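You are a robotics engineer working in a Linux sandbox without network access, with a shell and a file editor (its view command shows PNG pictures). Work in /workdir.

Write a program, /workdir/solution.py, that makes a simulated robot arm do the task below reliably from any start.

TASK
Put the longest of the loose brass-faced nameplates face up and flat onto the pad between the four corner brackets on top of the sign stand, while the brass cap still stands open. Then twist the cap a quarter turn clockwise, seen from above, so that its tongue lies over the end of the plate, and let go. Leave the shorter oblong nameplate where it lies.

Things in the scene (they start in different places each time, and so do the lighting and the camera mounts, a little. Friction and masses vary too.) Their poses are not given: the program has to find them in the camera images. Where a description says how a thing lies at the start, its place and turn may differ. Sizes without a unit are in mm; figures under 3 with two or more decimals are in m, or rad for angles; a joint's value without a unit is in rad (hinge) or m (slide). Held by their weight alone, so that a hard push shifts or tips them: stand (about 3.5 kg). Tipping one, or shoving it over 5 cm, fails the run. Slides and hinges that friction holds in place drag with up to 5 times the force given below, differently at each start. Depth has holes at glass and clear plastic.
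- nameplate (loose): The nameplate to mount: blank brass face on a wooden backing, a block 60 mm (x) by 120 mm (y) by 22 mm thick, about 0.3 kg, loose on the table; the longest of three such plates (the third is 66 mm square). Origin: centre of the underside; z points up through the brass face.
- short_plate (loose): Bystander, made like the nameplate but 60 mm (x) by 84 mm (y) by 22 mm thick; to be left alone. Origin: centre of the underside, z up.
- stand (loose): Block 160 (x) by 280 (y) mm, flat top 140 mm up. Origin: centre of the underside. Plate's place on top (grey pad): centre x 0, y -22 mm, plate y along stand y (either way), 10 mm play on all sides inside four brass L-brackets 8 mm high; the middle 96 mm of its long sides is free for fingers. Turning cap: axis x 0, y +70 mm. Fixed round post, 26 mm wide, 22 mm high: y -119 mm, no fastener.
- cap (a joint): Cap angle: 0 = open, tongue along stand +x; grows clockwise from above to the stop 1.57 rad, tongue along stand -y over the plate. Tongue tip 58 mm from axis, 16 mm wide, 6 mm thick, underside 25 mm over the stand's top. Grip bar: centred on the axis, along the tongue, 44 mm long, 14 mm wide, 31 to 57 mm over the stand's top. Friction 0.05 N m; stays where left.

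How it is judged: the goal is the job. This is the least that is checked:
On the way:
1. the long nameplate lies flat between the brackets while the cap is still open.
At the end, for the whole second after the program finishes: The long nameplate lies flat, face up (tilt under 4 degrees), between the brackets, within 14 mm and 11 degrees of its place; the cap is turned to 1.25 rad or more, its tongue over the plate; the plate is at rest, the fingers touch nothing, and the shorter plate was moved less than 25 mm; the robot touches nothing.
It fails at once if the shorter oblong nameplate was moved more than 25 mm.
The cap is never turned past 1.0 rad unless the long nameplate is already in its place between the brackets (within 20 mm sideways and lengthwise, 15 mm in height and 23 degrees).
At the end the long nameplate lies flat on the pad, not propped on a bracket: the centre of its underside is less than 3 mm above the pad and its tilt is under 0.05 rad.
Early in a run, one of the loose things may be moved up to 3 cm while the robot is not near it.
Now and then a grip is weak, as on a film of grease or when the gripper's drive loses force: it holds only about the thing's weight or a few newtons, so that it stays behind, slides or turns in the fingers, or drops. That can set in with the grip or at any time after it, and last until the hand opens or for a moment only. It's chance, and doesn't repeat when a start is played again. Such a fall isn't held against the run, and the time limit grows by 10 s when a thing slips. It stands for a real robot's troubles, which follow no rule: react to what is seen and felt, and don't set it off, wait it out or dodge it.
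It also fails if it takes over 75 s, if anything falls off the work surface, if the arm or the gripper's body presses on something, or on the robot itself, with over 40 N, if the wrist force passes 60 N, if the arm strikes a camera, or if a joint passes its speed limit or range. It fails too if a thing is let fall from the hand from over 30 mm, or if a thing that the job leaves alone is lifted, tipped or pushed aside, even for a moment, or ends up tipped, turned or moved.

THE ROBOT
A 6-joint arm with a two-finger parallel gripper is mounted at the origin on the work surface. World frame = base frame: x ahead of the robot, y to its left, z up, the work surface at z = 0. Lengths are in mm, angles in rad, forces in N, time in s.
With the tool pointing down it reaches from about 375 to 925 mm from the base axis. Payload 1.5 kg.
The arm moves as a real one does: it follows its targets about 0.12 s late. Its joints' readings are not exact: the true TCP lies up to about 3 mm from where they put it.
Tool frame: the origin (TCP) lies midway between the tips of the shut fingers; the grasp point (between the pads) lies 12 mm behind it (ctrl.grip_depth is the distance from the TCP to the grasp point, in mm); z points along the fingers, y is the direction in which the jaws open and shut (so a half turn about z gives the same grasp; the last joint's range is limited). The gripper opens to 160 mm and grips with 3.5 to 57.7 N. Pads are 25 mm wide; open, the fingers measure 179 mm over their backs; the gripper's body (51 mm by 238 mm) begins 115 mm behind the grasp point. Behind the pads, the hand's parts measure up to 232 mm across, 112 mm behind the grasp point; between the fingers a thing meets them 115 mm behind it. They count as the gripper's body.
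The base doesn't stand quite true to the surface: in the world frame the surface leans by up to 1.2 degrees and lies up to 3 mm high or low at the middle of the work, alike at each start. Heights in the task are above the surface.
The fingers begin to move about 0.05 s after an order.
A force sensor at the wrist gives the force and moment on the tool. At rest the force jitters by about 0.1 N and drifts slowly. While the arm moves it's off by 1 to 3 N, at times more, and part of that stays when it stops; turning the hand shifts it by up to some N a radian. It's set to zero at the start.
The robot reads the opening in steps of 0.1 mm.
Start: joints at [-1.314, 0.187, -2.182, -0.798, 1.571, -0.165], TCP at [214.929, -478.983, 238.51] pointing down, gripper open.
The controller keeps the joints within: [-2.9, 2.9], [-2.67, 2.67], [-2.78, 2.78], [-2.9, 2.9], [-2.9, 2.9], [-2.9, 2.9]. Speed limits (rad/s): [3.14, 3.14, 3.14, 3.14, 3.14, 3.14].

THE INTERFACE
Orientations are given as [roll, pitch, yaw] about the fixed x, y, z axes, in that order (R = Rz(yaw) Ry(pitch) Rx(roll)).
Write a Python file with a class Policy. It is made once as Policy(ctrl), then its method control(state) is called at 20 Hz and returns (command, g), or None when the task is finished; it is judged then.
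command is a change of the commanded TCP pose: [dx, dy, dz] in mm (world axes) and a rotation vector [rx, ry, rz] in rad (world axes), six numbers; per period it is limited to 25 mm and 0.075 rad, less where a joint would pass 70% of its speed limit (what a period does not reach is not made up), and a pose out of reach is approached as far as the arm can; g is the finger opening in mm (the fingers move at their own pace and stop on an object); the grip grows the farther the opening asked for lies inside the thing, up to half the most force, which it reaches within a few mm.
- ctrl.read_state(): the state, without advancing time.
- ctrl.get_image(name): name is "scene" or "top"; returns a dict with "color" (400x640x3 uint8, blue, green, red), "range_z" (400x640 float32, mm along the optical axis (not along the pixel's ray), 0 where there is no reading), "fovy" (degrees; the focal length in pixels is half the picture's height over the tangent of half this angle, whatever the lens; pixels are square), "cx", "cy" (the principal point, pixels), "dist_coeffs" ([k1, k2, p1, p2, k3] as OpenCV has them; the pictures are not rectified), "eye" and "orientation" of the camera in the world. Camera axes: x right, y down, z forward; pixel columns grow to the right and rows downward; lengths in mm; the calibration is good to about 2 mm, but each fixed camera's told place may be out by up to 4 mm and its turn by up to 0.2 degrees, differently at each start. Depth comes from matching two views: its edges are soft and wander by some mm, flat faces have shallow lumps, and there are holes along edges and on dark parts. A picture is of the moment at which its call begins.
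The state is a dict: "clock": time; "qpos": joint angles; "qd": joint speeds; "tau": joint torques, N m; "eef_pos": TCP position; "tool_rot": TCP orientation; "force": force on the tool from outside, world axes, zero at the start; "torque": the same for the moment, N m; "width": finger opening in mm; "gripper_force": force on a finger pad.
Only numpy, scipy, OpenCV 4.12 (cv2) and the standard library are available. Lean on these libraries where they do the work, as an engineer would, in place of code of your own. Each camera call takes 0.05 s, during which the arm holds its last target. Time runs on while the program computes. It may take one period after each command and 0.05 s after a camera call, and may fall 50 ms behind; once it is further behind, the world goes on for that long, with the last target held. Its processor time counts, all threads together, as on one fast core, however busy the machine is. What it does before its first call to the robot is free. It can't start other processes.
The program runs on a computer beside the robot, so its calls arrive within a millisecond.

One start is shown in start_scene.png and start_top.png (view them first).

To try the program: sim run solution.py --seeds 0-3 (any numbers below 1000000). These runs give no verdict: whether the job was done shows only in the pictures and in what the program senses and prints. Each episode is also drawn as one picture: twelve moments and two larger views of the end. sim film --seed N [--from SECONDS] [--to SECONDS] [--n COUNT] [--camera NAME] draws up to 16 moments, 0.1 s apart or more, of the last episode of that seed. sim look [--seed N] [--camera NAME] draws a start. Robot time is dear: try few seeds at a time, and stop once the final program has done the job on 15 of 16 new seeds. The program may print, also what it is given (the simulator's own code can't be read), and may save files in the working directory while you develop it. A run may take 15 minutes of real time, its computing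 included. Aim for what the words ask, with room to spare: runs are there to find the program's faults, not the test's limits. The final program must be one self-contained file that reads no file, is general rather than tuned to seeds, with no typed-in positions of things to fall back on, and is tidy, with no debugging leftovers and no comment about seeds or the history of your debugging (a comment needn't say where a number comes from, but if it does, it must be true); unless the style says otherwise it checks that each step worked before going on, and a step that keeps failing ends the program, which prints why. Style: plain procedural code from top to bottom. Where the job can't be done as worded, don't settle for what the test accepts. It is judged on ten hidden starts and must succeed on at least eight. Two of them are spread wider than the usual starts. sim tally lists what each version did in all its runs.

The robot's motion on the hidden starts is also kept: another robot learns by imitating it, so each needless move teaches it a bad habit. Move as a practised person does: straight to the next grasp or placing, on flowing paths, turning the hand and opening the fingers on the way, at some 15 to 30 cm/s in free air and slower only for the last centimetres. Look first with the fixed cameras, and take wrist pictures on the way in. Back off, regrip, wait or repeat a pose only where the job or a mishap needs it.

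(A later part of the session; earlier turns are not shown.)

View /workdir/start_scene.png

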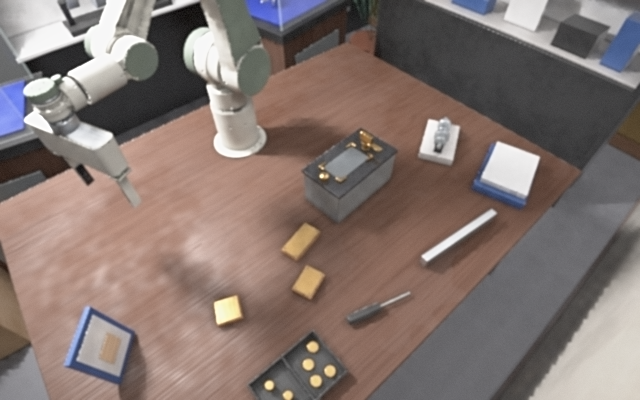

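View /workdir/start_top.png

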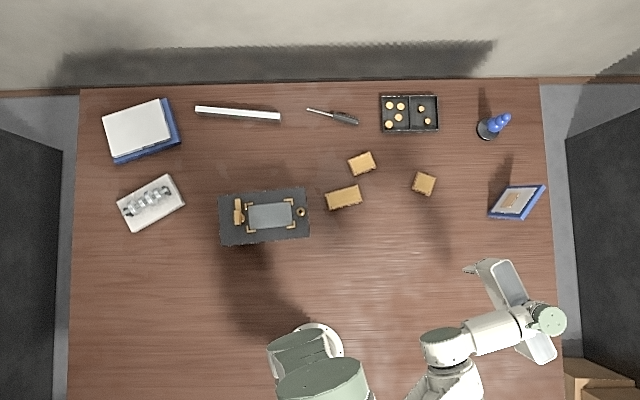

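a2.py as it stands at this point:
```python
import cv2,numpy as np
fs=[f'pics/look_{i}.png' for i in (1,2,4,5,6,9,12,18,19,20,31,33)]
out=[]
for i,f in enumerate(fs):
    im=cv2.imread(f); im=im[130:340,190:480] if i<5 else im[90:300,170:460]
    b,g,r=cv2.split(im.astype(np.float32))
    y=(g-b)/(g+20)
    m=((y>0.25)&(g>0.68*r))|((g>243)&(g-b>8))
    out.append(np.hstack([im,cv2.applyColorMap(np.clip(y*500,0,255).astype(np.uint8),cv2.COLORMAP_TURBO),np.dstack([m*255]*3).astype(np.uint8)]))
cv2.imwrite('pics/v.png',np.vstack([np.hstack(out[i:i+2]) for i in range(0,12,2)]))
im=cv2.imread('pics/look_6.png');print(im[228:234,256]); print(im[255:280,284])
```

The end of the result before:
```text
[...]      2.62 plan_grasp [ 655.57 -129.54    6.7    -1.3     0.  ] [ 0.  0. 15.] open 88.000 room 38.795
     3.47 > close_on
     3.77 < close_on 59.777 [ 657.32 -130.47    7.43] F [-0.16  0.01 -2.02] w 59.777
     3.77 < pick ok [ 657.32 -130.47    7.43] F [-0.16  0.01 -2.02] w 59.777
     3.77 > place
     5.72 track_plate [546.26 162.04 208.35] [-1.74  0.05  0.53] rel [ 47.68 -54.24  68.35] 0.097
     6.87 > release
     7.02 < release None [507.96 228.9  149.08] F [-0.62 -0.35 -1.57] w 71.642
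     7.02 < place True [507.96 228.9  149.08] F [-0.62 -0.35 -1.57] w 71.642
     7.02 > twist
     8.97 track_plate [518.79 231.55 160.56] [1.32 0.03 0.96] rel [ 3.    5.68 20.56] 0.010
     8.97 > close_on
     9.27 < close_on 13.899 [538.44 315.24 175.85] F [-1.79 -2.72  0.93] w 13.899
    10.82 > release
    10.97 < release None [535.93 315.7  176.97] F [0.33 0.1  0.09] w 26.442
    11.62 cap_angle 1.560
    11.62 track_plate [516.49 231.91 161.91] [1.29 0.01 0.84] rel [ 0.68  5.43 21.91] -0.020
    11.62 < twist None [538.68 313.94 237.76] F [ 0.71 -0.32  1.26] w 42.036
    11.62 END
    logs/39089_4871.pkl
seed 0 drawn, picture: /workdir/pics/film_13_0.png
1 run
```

```bash
cd /workdir; cat > lg.py <<'E'
import pickle,sys,numpy as np,cv2
np.set_printoptions(precision=2,suppress=True,linewidth=250)
L=pickle.load(open(sys.argv[1],'rb'));A=np.array(L['steps'])
t0,t1=(float(x) for x in sys.argv[2:4]) if len(sys.argv)>2 else (0,99)
f=lambda v,w=6,p=1:' '.join('%*.*f'%(w,p,x) for x in v)
for i,r in enumerate(A):
    if t0<=r[0]<=t1:
        v=np.linalg.norm(A[i,6:9]-A[i-1,6:9])/(A[i,0]-A[i-1,0])
        print('%5.2f'%r[0],'ref',f(r[1:4]),f(r[4:5],5,2),'|',f(r[6:9]),f(r[9:11],6,3),'v%4d'%v,'F',f(r[12:15],5),'T',f(r[15:18],5,2),'w',f(r[18:20],5),'tr',f(r[21:24],4),f(r[24:27]*1000,3,0))
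if len(sys.argv)>4:
    ims=[cv2.putText(im['color'].copy(),'%.2f'%t,(10,30),0,1,(0,255,0),2) for t,n,im in L['images']]
    while len(ims)%3: ims.append(ims[0]*0)
    cv2.imwrite('pics/v.png',np.vstack([np.hstack(ims[i:i+3]) for i in range(0,len(ims),3)]))
E
python3 lg.py logs/39089_4871.pkl 0 7.1 1;
```

```bash
cd /workdir; python3 lg.py logs/39089_4871.pkl 7 12
```

View /workdir/pics/film_13_0.png

View /workdir/pics/v.png

```text
 0.32 ref  213.0 -470.7  234.0 -1.15 |  211.9 -471.5  234.2 -1.149  0.004 v -75 F  -0.1  -0.1  -0.0 T -0.01  0.02  0.00 w 160.0   0.0 tr  0.0  0.0  0.0  -0   1   0
 0.37 ref  215.0 -469.1  233.5 -1.15 |  211.9 -471.5  234.2 -1.149  0.004 v   0 F  -0.1  -0.2  -0.2 T -0.00 -0.02  0.01 w 160.0   0.0 tr  0.0 -0.0  0.0  -1   1   0
 0.42 ref  219.0 -466.1  232.6 -1.15 |  211.5 -471.6  234.2 -1.150  0.005 v   6 F  -1.2  -0.3  -0.4 T -0.04  0.09 -0.00 w 155.6   0.0 tr  0.0  0.0 -0.0  -1   1   0
 0.47 ref  224.5 -461.8  231.4 -1.15 |  212.6 -471.7  234.7 -1.151  0.003 v  22 F  -1.1  -0.1  -0.8 T -0.01  0.08  0.01 w 147.5   0.0 tr  0.0  0.1 -0.0  -1   1   0
 0.52 ref  231.6 -456.3  229.9 -1.16 |  215.2 -471.7  235.6 -1.152 -0.001 v  55 F  -0.8  -0.5  -0.2 T -0.05  0.06 -0.00 w 138.0   0.0 tr  0.0  0.1 -0.1  -0   1   0
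 0.57 ref  240.2 -449.6  227.9 -1.16 |  219.1 -470.4  236.0 -1.154 -0.005 v  81 F  -1.2  -0.8  -0.2 T -0.08  0.08 -0.00 w 128.0   0.0 tr  0.1  0.2 -0.1  -0   1   0
 0.62 ref  250.5 -441.7  225.7 -1.16 |  224.7 -466.9  235.3 -1.156 -0.007 v 132 F  -1.4  -0.7   0.1 T -0.05  0.07  0.00 w 118.0   0.0 tr  0.1  0.3 -0.2  -0   1   0
 0.67 ref  261.4 -433.3  223.2 -1.17 |  231.6 -461.7  233.9 -1.158 -0.007 v 176 F  -1.2  -0.4   0.4 T -0.06  0.08  0.01 w 107.9   0.0 tr  0.1  0.3 -0.2   0   1   0
 0.72 ref  272.4 -424.8  220.8 -1.17 |  239.9 -455.0  231.9 -1.161 -0.006 v 216 F  -1.5  -0.9  -0.3 T -0.02  0.07  0.00 w  97.7   0.0 tr  0.1  0.4 -0.3   0   1   0
 0.77 ref  283.4 -416.3  218.4 -1.17 |  249.7 -447.3  229.9 -1.163 -0.006 v 252 F  -2.0  -0.4   0.8 T -0.01  0.06  0.00 w  91.4   0.0 tr  0.1  0.5 -0.3   0   1   0
 0.82 ref  294.3 -407.9  215.9 -1.18 |  260.4 -439.1  227.8 -1.166 -0.007 v 274 F  -1.2  -0.1   0.5 T  0.03  0.00  0.00 w  89.2   0.0 tr  0.1  0.6 -0.4   0   1   0
 0.87 ref  305.3 -399.4  213.5 -1.18 |  271.3 -430.5  225.5 -1.169 -0.007 v 280 F  -0.5  -0.4  -0.5 T  0.03  0.02 -0.00 w  88.4   0.0 tr  0.2  0.6 -0.4   1   2   0
 0.92 ref  316.2 -390.9  211.1 -1.18 |  282.3 -421.9  223.0 -1.172 -0.007 v 284 F  -0.2  -0.2  -1.0 T  0.03  0.00 -0.01 w  88.1   0.0 tr  0.2  0.7 -0.5   1   2   0
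 0.97 ref  327.2 -382.5  208.6 -1.19 |  293.3 -413.3  220.5 -1.175 -0.007 v 283 F  -0.9  -0.4  -0.7 T  0.04  0.00  0.01 w  88.0   0.0 tr  0.2  0.8 -0.6   1   2   0
 1.02 ref  338.2 -374.0  206.2 -1.19 |  304.3 -404.7  218.0 -1.179 -0.007 v 282 F   0.5   0.2  -0.3 T  0.03  0.01 -0.00 w  88.0   0.0 tr  0.2  0.8 -0.6   1   2   0
 1.07 ref  349.1 -365.5  203.7 -1.20 |  315.3 -396.2  215.6 -1.182 -0.007 v 282 F  -0.3   0.9  -0.1 T  0.02 -0.00  0.00 w  88.0   0.0 tr  0.2  0.9 -0.7   1   2   0
 1.12 ref  360.1 -357.1  201.3 -1.20 |  326.3 -387.7  213.1 -1.186 -0.007 v 281 F  -0.7   0.6  -0.2 T  0.02  0.01  0.00 w  88.0   0.0 tr  0.3  1.0 -0.7   1   2   0
 1.17 ref  371.1 -348.6  198.9 -1.20 |  337.2 -379.2  210.6 -1.190 -0.007 v 281 F   0.1   0.1  -0.6 T  0.04 -0.01 -0.00 w  88.0   0.0 tr  0.3  1.0 -0.8   1   2   0
 1.22 ref  382.0 -340.1  196.4 -1.21 |  348.2 -370.7  208.1 -1.193 -0.007 v 281 F   0.7   0.3  -0.7 T  0.01 -0.02  0.00 w  88.0   0.0 tr  0.3  1.1 -0.8   1   2   0
 1.27 ref  393.0 -331.7  194.0 -1.21 |  359.0 -362.0  205.4 -1.197 -0.007 v 282 F  -0.3   0.1   0.1 T -0.00 -0.01 -0.00 w  88.0   0.0 tr  0.3  1.2 -0.9   1   2   0
 1.32 ref  404.0 -323.2  191.6 -1.21 |  369.5 -352.9  202.4 -1.201 -0.005 v 284 F  -1.0   0.4  -0.9 T  0.06  0.02  0.00 w  88.0   0.0 tr  0.4  1.2 -0.9   2   2   0
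 1.37 ref  414.9 -314.7  189.1 -1.22 |  380.3 -344.2  199.7 -1.204 -0.005 v 281 F  -0.4   1.5  -0.9 T  0.03  0.01 -0.01 w  88.0   0.0 tr  0.4  1.3 -0.9   2   2   0
 1.42 ref  425.9 -306.3  186.7 -1.22 |  391.3 -335.8  197.3 -1.208 -0.005 v 280 F  -0.5   0.2  -0.8 T  0.03  0.00 -0.00 w  88.0   0.0 tr  0.4  1.3 -1.0   2   1   0
 1.47 ref  436.8 -297.8  184.3 -1.22 |  402.3 -327.5  194.9 -1.212 -0.005 v 280 F  -0.0   0.1  -0.3 T  0.04  0.00 -0.01 w  88.0   0.0 tr  0.5  1.4 -1.0   2   1   0
 1.52 ref  447.8 -289.3  181.8 -1.23 |  413.2 -319.0  192.4 -1.215 -0.005 v 280 F   0.2   0.7  -0.2 T  0.03 -0.00 -0.00 w  88.0   0.0 tr  0.5  1.5 -1.1   2   1   0
 1.57 ref  458.8 -280.9  179.4 -1.23 |  424.1 -310.5  189.9 -1.219 -0.005 v 281 F  -0.6   0.2  -0.2 T  0.01  0.02  0.02 w  88.0   0.0 tr  0.5  1.5 -1.1   2   1   0
 1.62 ref  469.7 -272.4  177.0 -1.24 |  435.0 -302.0  187.3 -1.223 -0.005 v 281 F  -0.2   0.5   0.3 T  0.02 -0.01  0.01 w  88.0   0.0 tr  0.6  1.6 -1.1   2   1   0
 1.67 ref  480.7 -263.9  174.5 -1.24 |  446.0 -293.5  184.8 -1.227 -0.005 v 281 F   0.3  -0.2  -0.1 T  0.02  0.01  0.00 w  88.0   0.0 tr  0.6  1.6 -1.2   2   1  -0
 1.72 ref  491.7 -255.4  172.1 -1.24 |  456.9 -285.0  182.3 -1.230 -0.005 v 281 F   0.4   1.0  -0.3 T  0.04 -0.01  0.01 w  88.0   0.0 tr  0.6  1.7 -1.2   2   1  -0
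 1.77 ref  502.6 -247.0  169.7 -1.25 |  467.9 -276.5  179.8 -1.234 -0.005 v 281 F  -0.2   1.0  -0.7 T  0.01 -0.02  0.01 w  88.0   0.0 tr  0.7  1.7 -1.2   2   1  -0
 1.82 ref  513.6 -238.5  167.2 -1.25 |  478.8 -268.0  177.2 -1.238 -0.005 v 281 F  -0.1   0.3  -0.7 T  0.02 -0.02  0.01 w  88.0   0.0 tr  0.7  1.8 -1.3   3   1  -0
 1.87 ref  524.6 -230.0  164.8 -1.25 |  489.7 -259.5  174.7 -1.241 -0.005 v 281 F   0.3   0.1  -0.2 T  0.04 -0.00  0.01 w  88.0   0.0 tr  0.7  1.9 -1.3   3   1  -0
 1.92 ref  535.5 -221.6  162.4 -1.26 |  500.7 -251.1  172.2 -1.245 -0.005 v 281 F   0.6   0.1   0.1 T  0.03 -0.01  0.01 w  88.0   0.0 tr  0.8  1.9 -1.3   3   1  -0
 1.97 ref  546.5 -213.1  159.9 -1.26 |  511.8 -242.7  169.8 -1.249 -0.006 v 282 F   0.6  -0.4  -0.4 T  0.02 -0.01  0.00 w  88.0   0.0 tr  0.8  2.0 -1.4   3   1  -0
 2.02 ref  557.4 -204.6  157.5 -1.27 |  523.0 -234.3  167.5 -1.252 -0.007 v 283 F   0.0  -0.0   0.1 T  0.01 -0.02  0.00 w  88.0   0.0 tr  0.8  2.0 -1.4   3   1  -0
 2.07 ref  568.4 -196.2  155.1 -1.27 |  534.0 -225.9  165.0 -1.256 -0.007 v 282 F   0.1  -0.5  -0.5 T  0.02 -0.01 -0.01 w  88.0   0.0 tr  0.9  2.1 -1.4   3   1  -0
 2.12 ref  579.4 -187.7  152.6 -1.27 |  544.9 -217.3  162.3 -1.260 -0.007 v 281 F  -0.6  -0.1   0.4 T  0.02  0.01  0.00 w  88.0   0.0 tr  0.9  2.1 -1.5   3   1  -0
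 2.17 ref  590.3 -179.3  149.9 -1.28 |  555.8 -208.8  159.7 -1.263 -0.007 v 281 F  -0.5   0.1  -0.5 T  0.02 -0.01  0.01 w  88.0   0.0 tr  0.9  2.2 -1.5   3   1  -0
 2.22 ref  601.0 -171.0  146.1 -1.28 |  566.7 -200.2  157.1 -1.267 -0.007 v 281 F  -0.9  -0.5  -0.1 T  0.04 -0.00  0.00 w  88.0   0.0 tr  0.9  2.3 -1.5   3   1  -0
 2.27 ref  611.3 -163.1  140.8 -1.28 |  577.7 -191.8  154.6 -1.271 -0.007 v 282 F  -0.3   0.4   0.4 T  0.04  0.01  0.00 w  88.0   0.0 tr  1.0  2.3 -1.5   3   1  -0
 2.32 ref  621.0 -155.6  133.8 -1.29 |  588.8 -183.4  151.8 -1.274 -0.007 v 283 F  -0.3   0.9   1.0 T  0.03 -0.00  0.01 w  88.0   0.0 tr  1.0  2.4 -1.6   4   1  -0
 2.37 ref  629.7 -148.8  125.1 -1.29 |  600.0 -175.2  148.5 -1.278 -0.008 v 285 F  -0.3   0.3   0.2 T  0.04 -0.02 -0.02 w  88.0   0.0 tr  1.0  2.4 -1.6   4   1  -0
 2.42 ref  637.2 -143.1  114.7 -1.29 |  610.7 -167.2  143.9 -1.281 -0.009 v 283 F   0.7   0.4   1.1 T  0.05 -0.05 -0.02 w  88.0   0.0 tr  1.0  2.5 -1.6   4   1  -0
 2.47 ref  643.2 -138.4  102.9 -1.29 |  620.4 -159.4  137.3 -1.284 -0.009 v 281 F   0.5   0.7   0.9 T  0.05 -0.05  0.01 w  88.0   0.0 tr  1.1  2.5 -1.7   4   1  -0
 2.52 ref  647.6 -135.0   90.0 -1.30 |  629.4 -152.4  128.9 -1.286 -0.009 v 282 F   0.3   0.4   0.7 T  0.08 -0.06  0.01 w  88.0   0.0 tr  1.1  2.6 -1.7   4   1  -0
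 2.62 ref  651.4 -132.1   78.8 -1.30 |  643.5 -141.1  107.3 -1.290 -0.008 v 281 F   1.6   0.7   0.8 T  0.08 -0.16 -0.00 w  88.0   0.0 tr  1.1  2.6 -1.8   4   1  -1
 2.67 ref  654.5 -129.7   69.3 -1.30 |  645.6 -136.7   94.6 -1.290 -0.003 v 272 F   2.5   1.6  -2.8 T  0.16 -0.25  0.00 w  88.0   0.0 tr  1.1  2.6 -1.9   4   1  -1
 2.72 ref  657.0 -127.8   61.6 -1.30 |  645.5 -134.5   85.6 -1.293 -0.001 v 185 F  -2.8   1.4  -3.3 T  0.06  0.28 -0.01 w  88.0   0.0 tr  1.2  2.7 -2.0   4   0  -1
 2.77 ref  658.7 -126.5   55.7 -1.30 |  650.7 -133.6   79.8 -1.295 -0.005 v 155 F   1.4   0.4   0.9 T -0.04 -0.10 -0.00 w  88.0   0.0 tr  1.3  2.8 -2.1   5  -0  -1
 2.82 ref  659.8 -125.7   51.5 -1.30 |  654.6 -131.6   72.1 -1.296 -0.006 v 177 F   1.0   0.3   0.8 T  0.01 -0.07  0.01 w  88.0   0.0 tr  1.3  2.9 -2.3   5  -0  -1
 2.87 ref  659.6 -126.1   49.6 -1.30 |  656.4 -129.3   63.2 -1.297 -0.005 v 188 F   0.6  -0.1  -0.7 T  0.06 -0.06  0.01 w  88.0   0.0 tr  1.4  3.1 -2.6   6  -1  -1
 2.92 ref  657.5 -127.8   51.3 -1.30 |  657.2 -127.5   55.5 -1.297 -0.003 v 158 F   0.8   0.6  -1.8 T  0.08 -0.03 -0.02 w  88.0   0.0 tr  1.5  3.2 -2.6   7  -2  -1
 2.97 ref  656.0 -129.1   49.1 -1.30 |  658.0 -126.4   50.3 -1.297 -0.002 v 108 F   0.8   1.1  -1.6 T  0.09 -0.08 -0.01 w  88.0   0.0 tr  1.7  3.3 -2.5   7  -3  -1
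 3.02 ref  655.6 -129.5   44.4 -1.30 |  658.1 -126.4   48.1 -1.298 -0.001 v  43 F  -0.1   0.3  -2.5 T  0.10 -0.01  0.00 w  88.0   0.0 tr  1.8  3.3 -2.4   7  -4  -1
 3.07 ref  655.6 -129.5   37.6 -1.30 |  658.9 -127.8   49.5 -1.297 -0.004 v  43 F  -0.3   0.8  -0.8 T  0.07  0.04  0.01 w  88.0   0.0 tr  1.7  3.2 -2.3   7  -4  -2
 3.12 ref  655.6 -129.5   29.3 -1.30 |  661.1 -130.0   51.7 -1.297 -0.010 v  75 F   0.6   0.0   1.6 T  0.02 -0.04  0.01 w  88.0   0.0 tr  1.6  3.3 -2.4   8  -3  -2
 3.17 ref  655.6 -129.5   22.4 -1.30 |  662.3 -131.9   50.7 -1.298 -0.014 v  49 F   0.1  -0.4   2.2 T -0.04 -0.02  0.01 w  88.0   0.0 tr  1.3  3.4 -2.7   8  -3  -2
 3.22 ref  655.6 -129.5   17.4 -1.30 |  662.3 -132.5   45.3 -1.299 -0.014 v 109 F   0.5  -0.8   2.7 T -0.01 -0.05 -0.01 w  88.0   0.0 tr  0.9  3.5 -3.2   9  -2  -1
 3.27 ref  655.6 -129.5   13.9 -1.30 |  660.5 -132.1   36.3 -1.299 -0.011 v 183 F   0.7  -0.1   1.3 T  0.02 -0.04  0.01 w  88.0   0.0 tr  0.5  3.8 -3.8   9  -1  -1
 3.32 ref  655.6 -129.5   10.4 -1.30 |  657.7 -131.4   26.1 -1.299 -0.006 v 211 F   0.4  -0.8  -1.3 T  0.02  0.03 -0.00 w  88.0   0.0 tr  0.3  3.9 -4.2  10  -1  -1
 3.37 ref  655.6 -129.5    8.1 -1.30 |  655.5 -130.8   17.9 -1.299 -0.002 v 171 F  -0.6  -0.5  -2.1 T  0.00  0.04  0.02 w  88.0   0.0 tr  0.4  4.0 -4.3  10  -1  -1
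 3.42 ref  655.6 -129.5    6.7 -1.30 |  654.8 -130.5   12.6 -1.299 -0.001 v 106 F  -0.7   0.1  -1.3 T  0.02  0.03 -0.02 w  88.0   0.0 tr  0.5  4.2 -4.1  10  -2  -1
 3.47 ref  655.6 -129.5    6.7 -1.30 |  655.2 -130.5    9.4 -1.298 -0.001 v  64 F  -0.3   0.5  -0.7 T  0.03  0.00 -0.00 w  88.0   0.0 tr  0.5  4.3 -4.0  11  -3  -1
 3.52 ref  655.6 -129.5    6.7 -1.30 |  655.9 -130.6    7.5 -1.298 -0.002 v  40 F   0.1   0.4  -1.0 T  0.04 -0.01  0.00 w  88.0   0.0 tr  0.5  4.5 -4.0  11  -3  -0
 3.57 ref  655.6 -129.5    6.7 -1.30 |  656.4 -130.7    6.6 -1.298 -0.003 v  19 F   0.1  -0.1  -0.8 T  0.02 -0.02  0.00 w  83.6   0.0 tr  0.3  4.7 -3.9  12  -3  -0
 3.62 ref  655.6 -129.5    6.7 -1.30 |  656.9 -130.7    6.8 -1.298 -0.003 v  10 F  -0.2   0.0  -1.0 T  0.03  0.01 -0.00 w  75.5   0.0 tr  0.1  4.8 -4.0  12  -2  -0
 3.67 ref  655.6 -129.5    6.7 -1.30 |  657.2 -131.0    7.4 -1.298 -0.005 v  14 F  -0.9  -1.4  -0.8 T -0.17  0.16  0.03 w  66.0   0.2 tr -0.1  5.0 -4.1  13  -2  -0
 3.72 ref  655.6 -129.5    6.7 -1.30 |  657.6 -130.5    7.4 -1.298 -0.003 v  12 F   0.9   1.2  -1.0 T  0.11 -0.09  0.02 w  59.8  28.9 tr -0.1  5.0 -4.1  13  -2  -0
 3.77 ref  655.6 -129.5    8.1 -1.30 |  657.3 -130.5    7.4 -1.298 -0.003 v   5 F  -0.2   0.0  -2.0 T -0.04 -0.00 -0.00 w  59.8  28.8 tr -0.3  5.2 -4.2  13  -1  -0
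 3.82 ref  655.6 -129.5   10.8 -1.30 |  657.3 -130.4    7.5 -1.298 -0.003 v   1 F   0.4   0.2  -2.8 T  0.01 -0.02  0.02 w  59.8  28.8 tr -0.5  5.3 -4.3  13  -1  -0
 3.87 ref  655.6 -129.5   15.9 -1.30 |  657.1 -130.4    7.6 -1.298 -0.002 v   5 F   0.2  -0.1  -3.3 T  0.00 -0.04 -0.00 w  59.8  28.8 tr -0.6  5.3 -4.3  13  -1  -0
 3.92 ref  655.6 -129.5   23.0 -1.30 |  656.4 -130.1    8.2 -1.298 -0.001 v  19 F   0.2   0.2  -4.1 T  0.01 -0.02  0.00 w  59.8  28.8 tr -0.6  5.3 -4.3  13  -1  -0
 3.97 ref  655.6 -129.5   32.2 -1.30 |  655.4 -129.7   10.0 -1.298  0.000 v  42 F  -0.1   0.2  -4.7 T  0.03 -0.01 -0.01 w  59.8  28.8 tr -0.6  5.3 -4.3  13  -1  -0
 4.02 ref  655.6 -129.5   43.4 -1.30 |  654.6 -129.4   14.0 -1.298  0.002 v  80 F  -0.5   0.9  -4.8 T  0.04  0.03 -0.01 w  59.8  28.8 tr -0.6  5.3 -4.2  13  -1  -0
 4.07 ref  655.4 -129.2   56.6 -1.30 |  654.5 -129.4   20.7 -1.298  0.002 v 133 F  -0.2  -0.1  -4.1 T  0.04  0.01  0.01 w  59.8  28.8 tr -0.6  5.3 -4.2  13  -1  -0
 4.12 ref  655.1 -128.2   70.7 -1.30 |  654.9 -129.4   30.0 -1.297  0.001 v 185 F   0.5  -0.6  -4.2 T  0.01 -0.02  0.02 w  59.8  28.8 tr -0.6  5.3 -4.1  13  -1  -0
 4.17 ref  654.3 -126.4   84.7 -1.30 |  655.2 -129.4   41.2 -1.297  0.001 v 224 F   0.1  -0.8  -4.3 T  0.02 -0.03  0.01 w  59.8  28.8 tr -0.6  5.3 -4.1  13  -1  -0
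 4.22 ref  653.3 -123.8   98.5 -1.31 |  655.2 -129.4   54.1 -1.298  0.000 v 257 F   0.5  -0.6  -3.4 T  0.01 -0.01  0.01 w  59.8  28.8 tr -0.6  5.3 -4.1  13  -1  -0
 4.27 ref  651.8 -120.0  112.0 -1.31 |  655.3 -129.4   68.4 -1.301 -0.001 v 286 F   0.3  -0.9  -3.1 T -0.03  0.00  0.00 w  59.8  28.8 tr -0.6  5.3 -4.0  13  -1  -0
 4.32 ref  649.9 -115.1  125.0 -1.32 |  655.2 -128.6   83.3 -1.305 -0.003 v 299 F   0.4  -0.7  -2.7 T -0.10 -0.03  0.00 w  59.8  28.8 tr -0.6  5.4 -4.0  13  -1  -0
 4.37 ref  647.4 -108.9  137.3 -1.33 |  654.7 -126.4   98.0 -1.309 -0.003 v 296 F  -0.1  -0.6  -2.9 T -0.08 -0.04 -0.00 w  59.8  28.8 tr -0.6  5.4 -4.0  13  -1   0
 4.42 ref  644.5 -101.5  148.5 -1.34 |  653.5 -122.9  112.0 -1.315 -0.004 v 289 F  -0.1  -0.3  -2.3 T -0.06 -0.04  0.01 w  59.8  28.8 tr -0.6  5.4 -3.9  13  -1   0
 4.47 ref  641.0  -92.8  158.7 -1.35 |  651.6 -118.3  125.3 -1.322 -0.004 v 284 F   0.4  -0.1  -3.1 T -0.09 -0.04  0.00 w  59.8  28.8 tr -0.7  5.5 -3.9  13  -1   0
 4.52 ref  637.1  -83.0  167.5 -1.37 |  649.3 -112.4  137.9 -1.331 -0.004 v 282 F   0.5  -0.8  -2.8 T -0.08 -0.01 -0.01 w  59.8  28.8 tr -0.7  5.5 -3.9  13  -1   0
 4.57 ref  632.9  -72.2  174.8 -1.38 |  646.6 -105.2  149.7 -1.342 -0.004 v 280 F   1.1  -0.7  -2.5 T -0.09 -0.04  0.02 w  59.8  28.8 tr -0.7  5.6 -3.9  13  -0   0
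 4.62 ref  628.3  -60.8  180.7 -1.40 |  643.3  -96.7  160.3 -1.355 -0.005 v 279 F   0.5  -1.2  -2.0 T -0.07 -0.02  0.00 w  59.8  28.8 tr -0.8  5.6 -3.9  13  -0   0
 4.67 ref  623.6  -48.9  185.2 -1.42 |  639.7  -87.1  169.6 -1.369 -0.005 v 277 F   0.6  -1.5  -2.4 T -0.06 -0.03 -0.00 w  59.8  28.8 tr -0.8  5.7 -4.0  13  -0   0
 4.72 ref  618.8  -36.6  188.5 -1.44 |  635.5  -76.4  177.4 -1.384 -0.005 v 276 F   0.2  -1.0  -1.7 T -0.05 -0.02 -0.01 w  59.8  28.8 tr -0.8  5.8 -4.0  13  -0   0
 4.77 ref  613.8  -24.2  190.8 -1.46 |  631.0  -65.0  183.7 -1.401 -0.004 v 276 F  -0.4  -1.4  -1.6 T -0.03 -0.02 -0.00 w  59.8  28.8 tr -0.9  5.8 -4.0  13  -0   0
 4.82 ref  608.9  -11.6  192.1 -1.48 |  626.3  -53.0  188.6 -1.418 -0.004 v 276 F   0.6  -0.5  -2.3 T -0.01 -0.01  0.00 w  59.8  28.8 tr -0.9  5.9 -4.0  13  -0   0
 4.87 ref  603.9    1.0  192.7 -1.49 |  621.3  -40.6  192.1 -1.436 -0.003 v 275 F   0.6  -0.6  -1.8 T -0.01  0.00  0.00 w  59.8  28.8 tr -0.9  5.9 -4.1  13   0   0
 4.92 ref  598.9   13.6  192.7 -1.51 |  616.2  -28.0  194.5 -1.454 -0.003 v 275 F   1.0  -0.1  -1.6 T -0.00 -0.03  0.01 w  59.8  28.8 tr -1.0  6.0 -4.1  13   0  -0
 4.97 ref  593.9   26.2  192.7 -1.53 |  610.8  -15.3  195.7 -1.473 -0.002 v 277 F   0.7  -0.2  -1.7 T  0.00 -0.01 -0.00 w  59.8  28.8 tr -1.0  6.0 -4.2  14   0  -0
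 5.02 ref  588.9   38.8  192.7 -1.55 |  605.4   -2.6  196.0 -1.492 -0.001 v 277 F   0.8  -0.6  -2.7 T  0.03 -0.02  0.00 w  59.8  28.8 tr -1.0  6.1 -4.2  14   0  -0
 5.07 ref  583.9   51.4  192.7 -1.57 |  600.2   10.1  196.0 -1.511 -0.001 v 274 F   0.5  -0.7  -3.7 T  0.01 -0.00 -0.00 w  59.8  28.8 tr -1.0  6.1 -4.2  14   0  -0
 5.12 ref  578.9   64.0  192.7 -1.59 |  595.0   22.8  195.8 -1.530 -0.001 v 273 F  -0.3  -0.1  -3.2 T  0.01 -0.03 -0.01 w  59.8  28.8 tr -1.0  6.2 -4.3  14   0  -0
 5.17 ref  573.9   76.6  192.7 -1.61 |  589.9   35.5  195.6 -1.549 -0.001 v 273 F  -0.1  -1.5  -3.7 T -0.01 -0.02  0.01 w  59.8  28.8 tr -1.1  6.2 -4.3  14   0  -0
 5.22 ref  568.9   89.2  192.7 -1.63 |  584.8   48.1  195.5 -1.568 -0.000 v 272 F   1.3  -0.9  -2.7 T  0.01 -0.03 -0.01 w  59.8  28.8 tr -1.1  6.3 -4.3  14   0  -0
 5.27 ref  563.9  101.8  192.7 -1.65 |  579.9   60.8  195.4 -1.587 -0.000 v 271 F   1.1  -1.0  -2.9 T  0.01 -0.04  0.01 w  59.8  28.8 tr -1.1  6.3 -4.4  14   0  -0
 5.32 ref  558.9  114.4  192.7 -1.67 |  574.9   73.4  195.5 -1.606 -0.000 v 271 F   0.5  -0.3  -3.5 T  0.03  0.01  0.00 w  59.8  25.6 tr -1.1  6.4 -4.4  14   0  -0
 5.37 ref  554.0  127.0  192.7 -1.68 |  570.1   86.1  195.6 -1.625 -0.000 v 270 F   0.9   0.0  -3.6 T  0.01 -0.12  0.00 w  59.6  28.9 tr -1.1  6.4 -4.4  14   0  -0
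 5.42 ref  549.0  139.6  192.7 -1.70 |  564.9   98.7  195.4 -1.644 -0.000 v 273 F  -0.1   0.3  -4.1 T  0.01  0.02  0.01 w  59.3  28.9 tr -1.1  6.5 -4.4  14   0  -1
 5.47 ref  544.0  152.2  192.7 -1.72 |  559.9  111.4  195.4 -1.663 -0.000 v 271 F  -0.0  -0.2  -2.8 T  0.00 -0.01 -0.00 w  59.3  28.8 tr -1.2  6.5 -4.5  14   0  -1
 5.52 ref  539.0  164.8  192.7 -1.74 |  555.1  124.0  195.4 -1.682  0.000 v 271 F  -0.1  -1.0  -1.8 T  0.01 -0.03  0.01 w  59.3  28.8 tr -1.2  6.6 -4.5  14   0  -1
 5.57 ref  534.0  177.4  192.7 -1.76 |  550.1  136.7  195.5 -1.701  0.000 v 271 F   0.2  -0.9  -2.2 T -0.01 -0.04 -0.01 w  59.3  28.8 tr -1.2  6.6 -4.5  14   0  -1
 5.62 ref  529.0  190.0  192.7 -1.78 |  545.2  149.3  195.5 -1.720  0.000 v 271 F   0.2   0.1  -2.6 T -0.00 -0.02  0.00 w  59.3  28.8 tr -1.2  6.7 -4.6  14   0  -1
 5.72 ref  524.4  201.4  192.7 -1.80 |  535.2  174.6  195.4 -1.758  0.000 v 271 F   0.9  -0.8  -2.3 T  0.02 -0.04 -0.03 w  59.3  28.9 tr -1.2  6.7 -4.6  14   0  -1
 5.77 ref  520.5  211.0  192.5 -1.81 |  530.6  186.4  195.4 -1.765  0.004 v 252 F  -0.8   4.2  -2.7 T  0.60  0.19  0.01 w  59.3  28.9 tr -1.3  6.8 -4.6  13  -0  -1
 5.82 ref  517.1  218.8  192.3 -1.82 |  528.2  191.9  195.4 -1.781  0.001 v 120 F   1.0  -1.8  -2.6 T -0.16 -0.05 -0.00 w  59.3  28.8 tr -1.3  6.9 -4.7  13  -0  -1
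 5.87 ref  514.3  224.8  191.9 -1.83 |  525.6  198.6  195.3 -1.797 -0.002 v 143 F   2.2  -4.1  -2.6 T -0.39 -0.19  0.00 w  59.3  28.8 tr -1.4  7.1 -4.8  13  -0  -1
 5.92 ref  512.0  229.0  191.4 -1.84 |  521.5  209.3  195.3 -1.809  0.002 v 229 F   0.6   1.1  -2.3 T  0.21  0.02 -0.00 w  59.3  28.8 tr -1.5  7.2 -5.0  13  -0  -1
 5.97 ref  510.0  230.7  190.3 -1.84 |  518.0  217.4  195.0 -1.819  0.002 v 177 F   0.9   0.9  -1.8 T  0.16 -0.00  0.00 w  59.3  28.9 tr -1.6  7.4 -5.2  13  -1  -2
 6.02 ref  509.1  229.1  187.0 -1.84 |  515.0  223.7  194.6 -1.828  0.002 v 139 F   0.4   0.7  -2.8 T  0.09  0.01  0.01 w  59.3  28.9 tr -1.6  7.5 -5.5  13  -1  -2
 6.07 ref  508.7  228.1  181.3 -1.84 |  512.5  228.9  194.4 -1.834  0.003 v 115 F   0.1   1.9  -2.4 T  0.20  0.06 -0.01 w  59.3  28.9 tr -1.7  7.5 -5.6  13  -1  -2
 6.12 ref  508.4  227.5  173.8 -1.84 |  511.3  231.6  193.8 -1.836  0.005 v  61 F  -0.2   1.8  -1.6 T  0.23  0.06  0.02 w  59.3  28.9 tr -1.7  7.5 -5.7  13  -1  -3
 6.17 ref  508.4  227.4  167.4 -1.84 |  511.1  231.6  191.2 -1.837  0.005 v  51 F   0.2   0.5  -0.2 T  0.09 -0.00 -0.01 w  59.3  28.8 tr -1.8  7.4 -5.9  12  -1  -3
 6.22 ref  508.3  227.3  162.9 -1.84 |  510.8  230.4  185.7 -1.838  0.003 v 113 F   1.2  -2.0  -0.7 T -0.11 -0.12 -0.00 w  59.3  28.8 tr -1.8  7.4 -5.9  12  -1  -3
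 6.27 ref  508.3  227.3  160.4 -1.84 |  509.4  230.0  177.9 -1.838  0.002 v 159 F  -0.1  -0.2  -2.5 T  0.07 -0.01  0.01 w  59.3  28.8 tr -1.8  7.4 -5.9  12  -1  -3
 6.32 ref  508.3  227.3  158.8 -1.84 |  507.6  229.0  169.8 -1.838 -0.001 v 166 F  -0.1  -0.8  -3.5 T -0.01 -0.01  0.01 w  59.3  28.8 tr -1.8  7.4 -5.9  12  -1  -3
 6.37 ref  508.3  227.3  157.4 -1.84 |  506.4  228.3  163.4 -1.839 -0.004 v 131 F   0.2  -1.0  -4.8 T -0.06  0.00  0.01 w  59.3  28.8 tr -1.8  7.4 -5.9  12  -1  -3
 6.42 ref  508.3  227.3  155.9 -1.84 |  506.1  228.3  159.6 -1.838 -0.004 v  75 F  -0.5  -0.3  -4.7 T -0.00  0.05 -0.00 w  59.3  28.9 tr -1.8  7.4 -5.9  12  -1  -3
 6.47 ref  508.3  227.3  154.4 -1.84 |  507.1  228.6  158.1 -1.838 -0.003 v  35 F   0.1  -0.3  -3.3 T  0.01 -0.01  0.01 w  59.3  28.8 tr -1.8  7.4 -5.9  12  -1  -3
 6.52 ref  508.3  227.3  152.9 -1.84 |  508.4  228.9  157.6 -1.838 -0.001 v  29 F   0.6  -0.6  -2.7 T  0.00 -0.08 -0.01 w  59.3  28.9 tr -1.8  7.4 -5.9  12  -1  -3
 6.57 ref  508.3  227.3  151.4 -1.84 |  509.2  229.1  156.8 -1.838  0.000 v  22 F   0.6  -0.4  -2.5 T  0.01 -0.09 -0.01 w  59.3  28.8 tr -1.8  7.4 -5.9  12  -1  -3
 6.62 ref  508.3  227.3  150.0 -1.84 |  509.2  229.1  155.4 -1.838  0.000 v  28 F   0.7   0.1  -2.4 T -0.00 -0.06  0.00 w  59.3  28.8 tr -1.8  7.4 -5.9  12  -1  -3
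 6.67 ref  508.3  227.3  148.5 -1.84 |  508.9  229.0  153.5 -1.838 -0.000 v  37 F   1.0  -0.3  -2.8 T  0.01 -0.03  0.00 w  59.3  28.8 tr -1.8  7.4 -5.9  12  -1  -3
 6.72 ref  508.3  227.3  147.0 -1.84 |  508.7  228.9  151.7 -1.838 -0.001 v  37 F   0.2  -0.8  -1.5 T -0.02 -0.02 -0.01 w  59.3  28.9 tr -1.8  7.4 -5.9  12  -1  -3
 6.77 ref  508.3  227.3  145.5 -1.84 |  509.7  229.2  151.2 -1.838  0.001 v  24 F  -0.8  -1.0   3.1 T -0.07  0.18 -0.01 w  59.3  28.9 tr -1.8  7.4 -5.9  12  -1  -3
 6.82 ref  508.3  227.3  151.1 -1.84 |  511.2  229.8  151.1 -1.838  0.004 v  32 F  -2.4  -1.5  12.8 T -0.13  1.05  0.01 w  59.3  28.9 tr -1.8  7.4 -5.9  12  -1  -3
 6.87 ref  508.3  227.3  151.1 -1.84 |  512.6  230.3  151.1 -1.838  0.006 v  29 F  -3.9  -1.5  20.2 T -0.17  1.65  0.05 w  59.3  28.9 tr -1.8  7.4 -5.9  12  -1  -3
 6.92 ref  508.3  227.3  151.1 -1.84 |  512.9  230.4  151.2 -1.838  0.007 v   7 F   3.0   1.1  10.2 T  0.42 -0.34  0.02 w  59.3  28.9 tr -1.8  7.4 -5.9  12  -1  -3
 6.97 ref  508.3  227.3  151.1 -1.84 |  510.0  229.1  149.7 -1.838  0.001 v  70 F   0.4  -0.9   0.5 T -0.05 -0.02  0.00 w  63.7   0.0 tr -1.8  7.4 -5.9  12  -1  -3
 7.02 ref  508.3  227.3  152.5 -1.84 |  508.0  228.9  149.1 -1.838 -0.002 v  43 F  -0.6  -0.3  -1.6 T  0.02  0.08 -0.00 w  71.6   0.0 tr -1.8  7.2 -5.7  12  -1  -2
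 7.07 ref  508.3  227.3  155.1 -1.84 |  509.0  229.0  150.4 -1.838 -0.001 v  33 F   1.1  -0.2   0.9 T  0.00 -0.09  0.02 w  75.8   0.0 tr -1.8  7.0 -5.6  12  -2  -2
```

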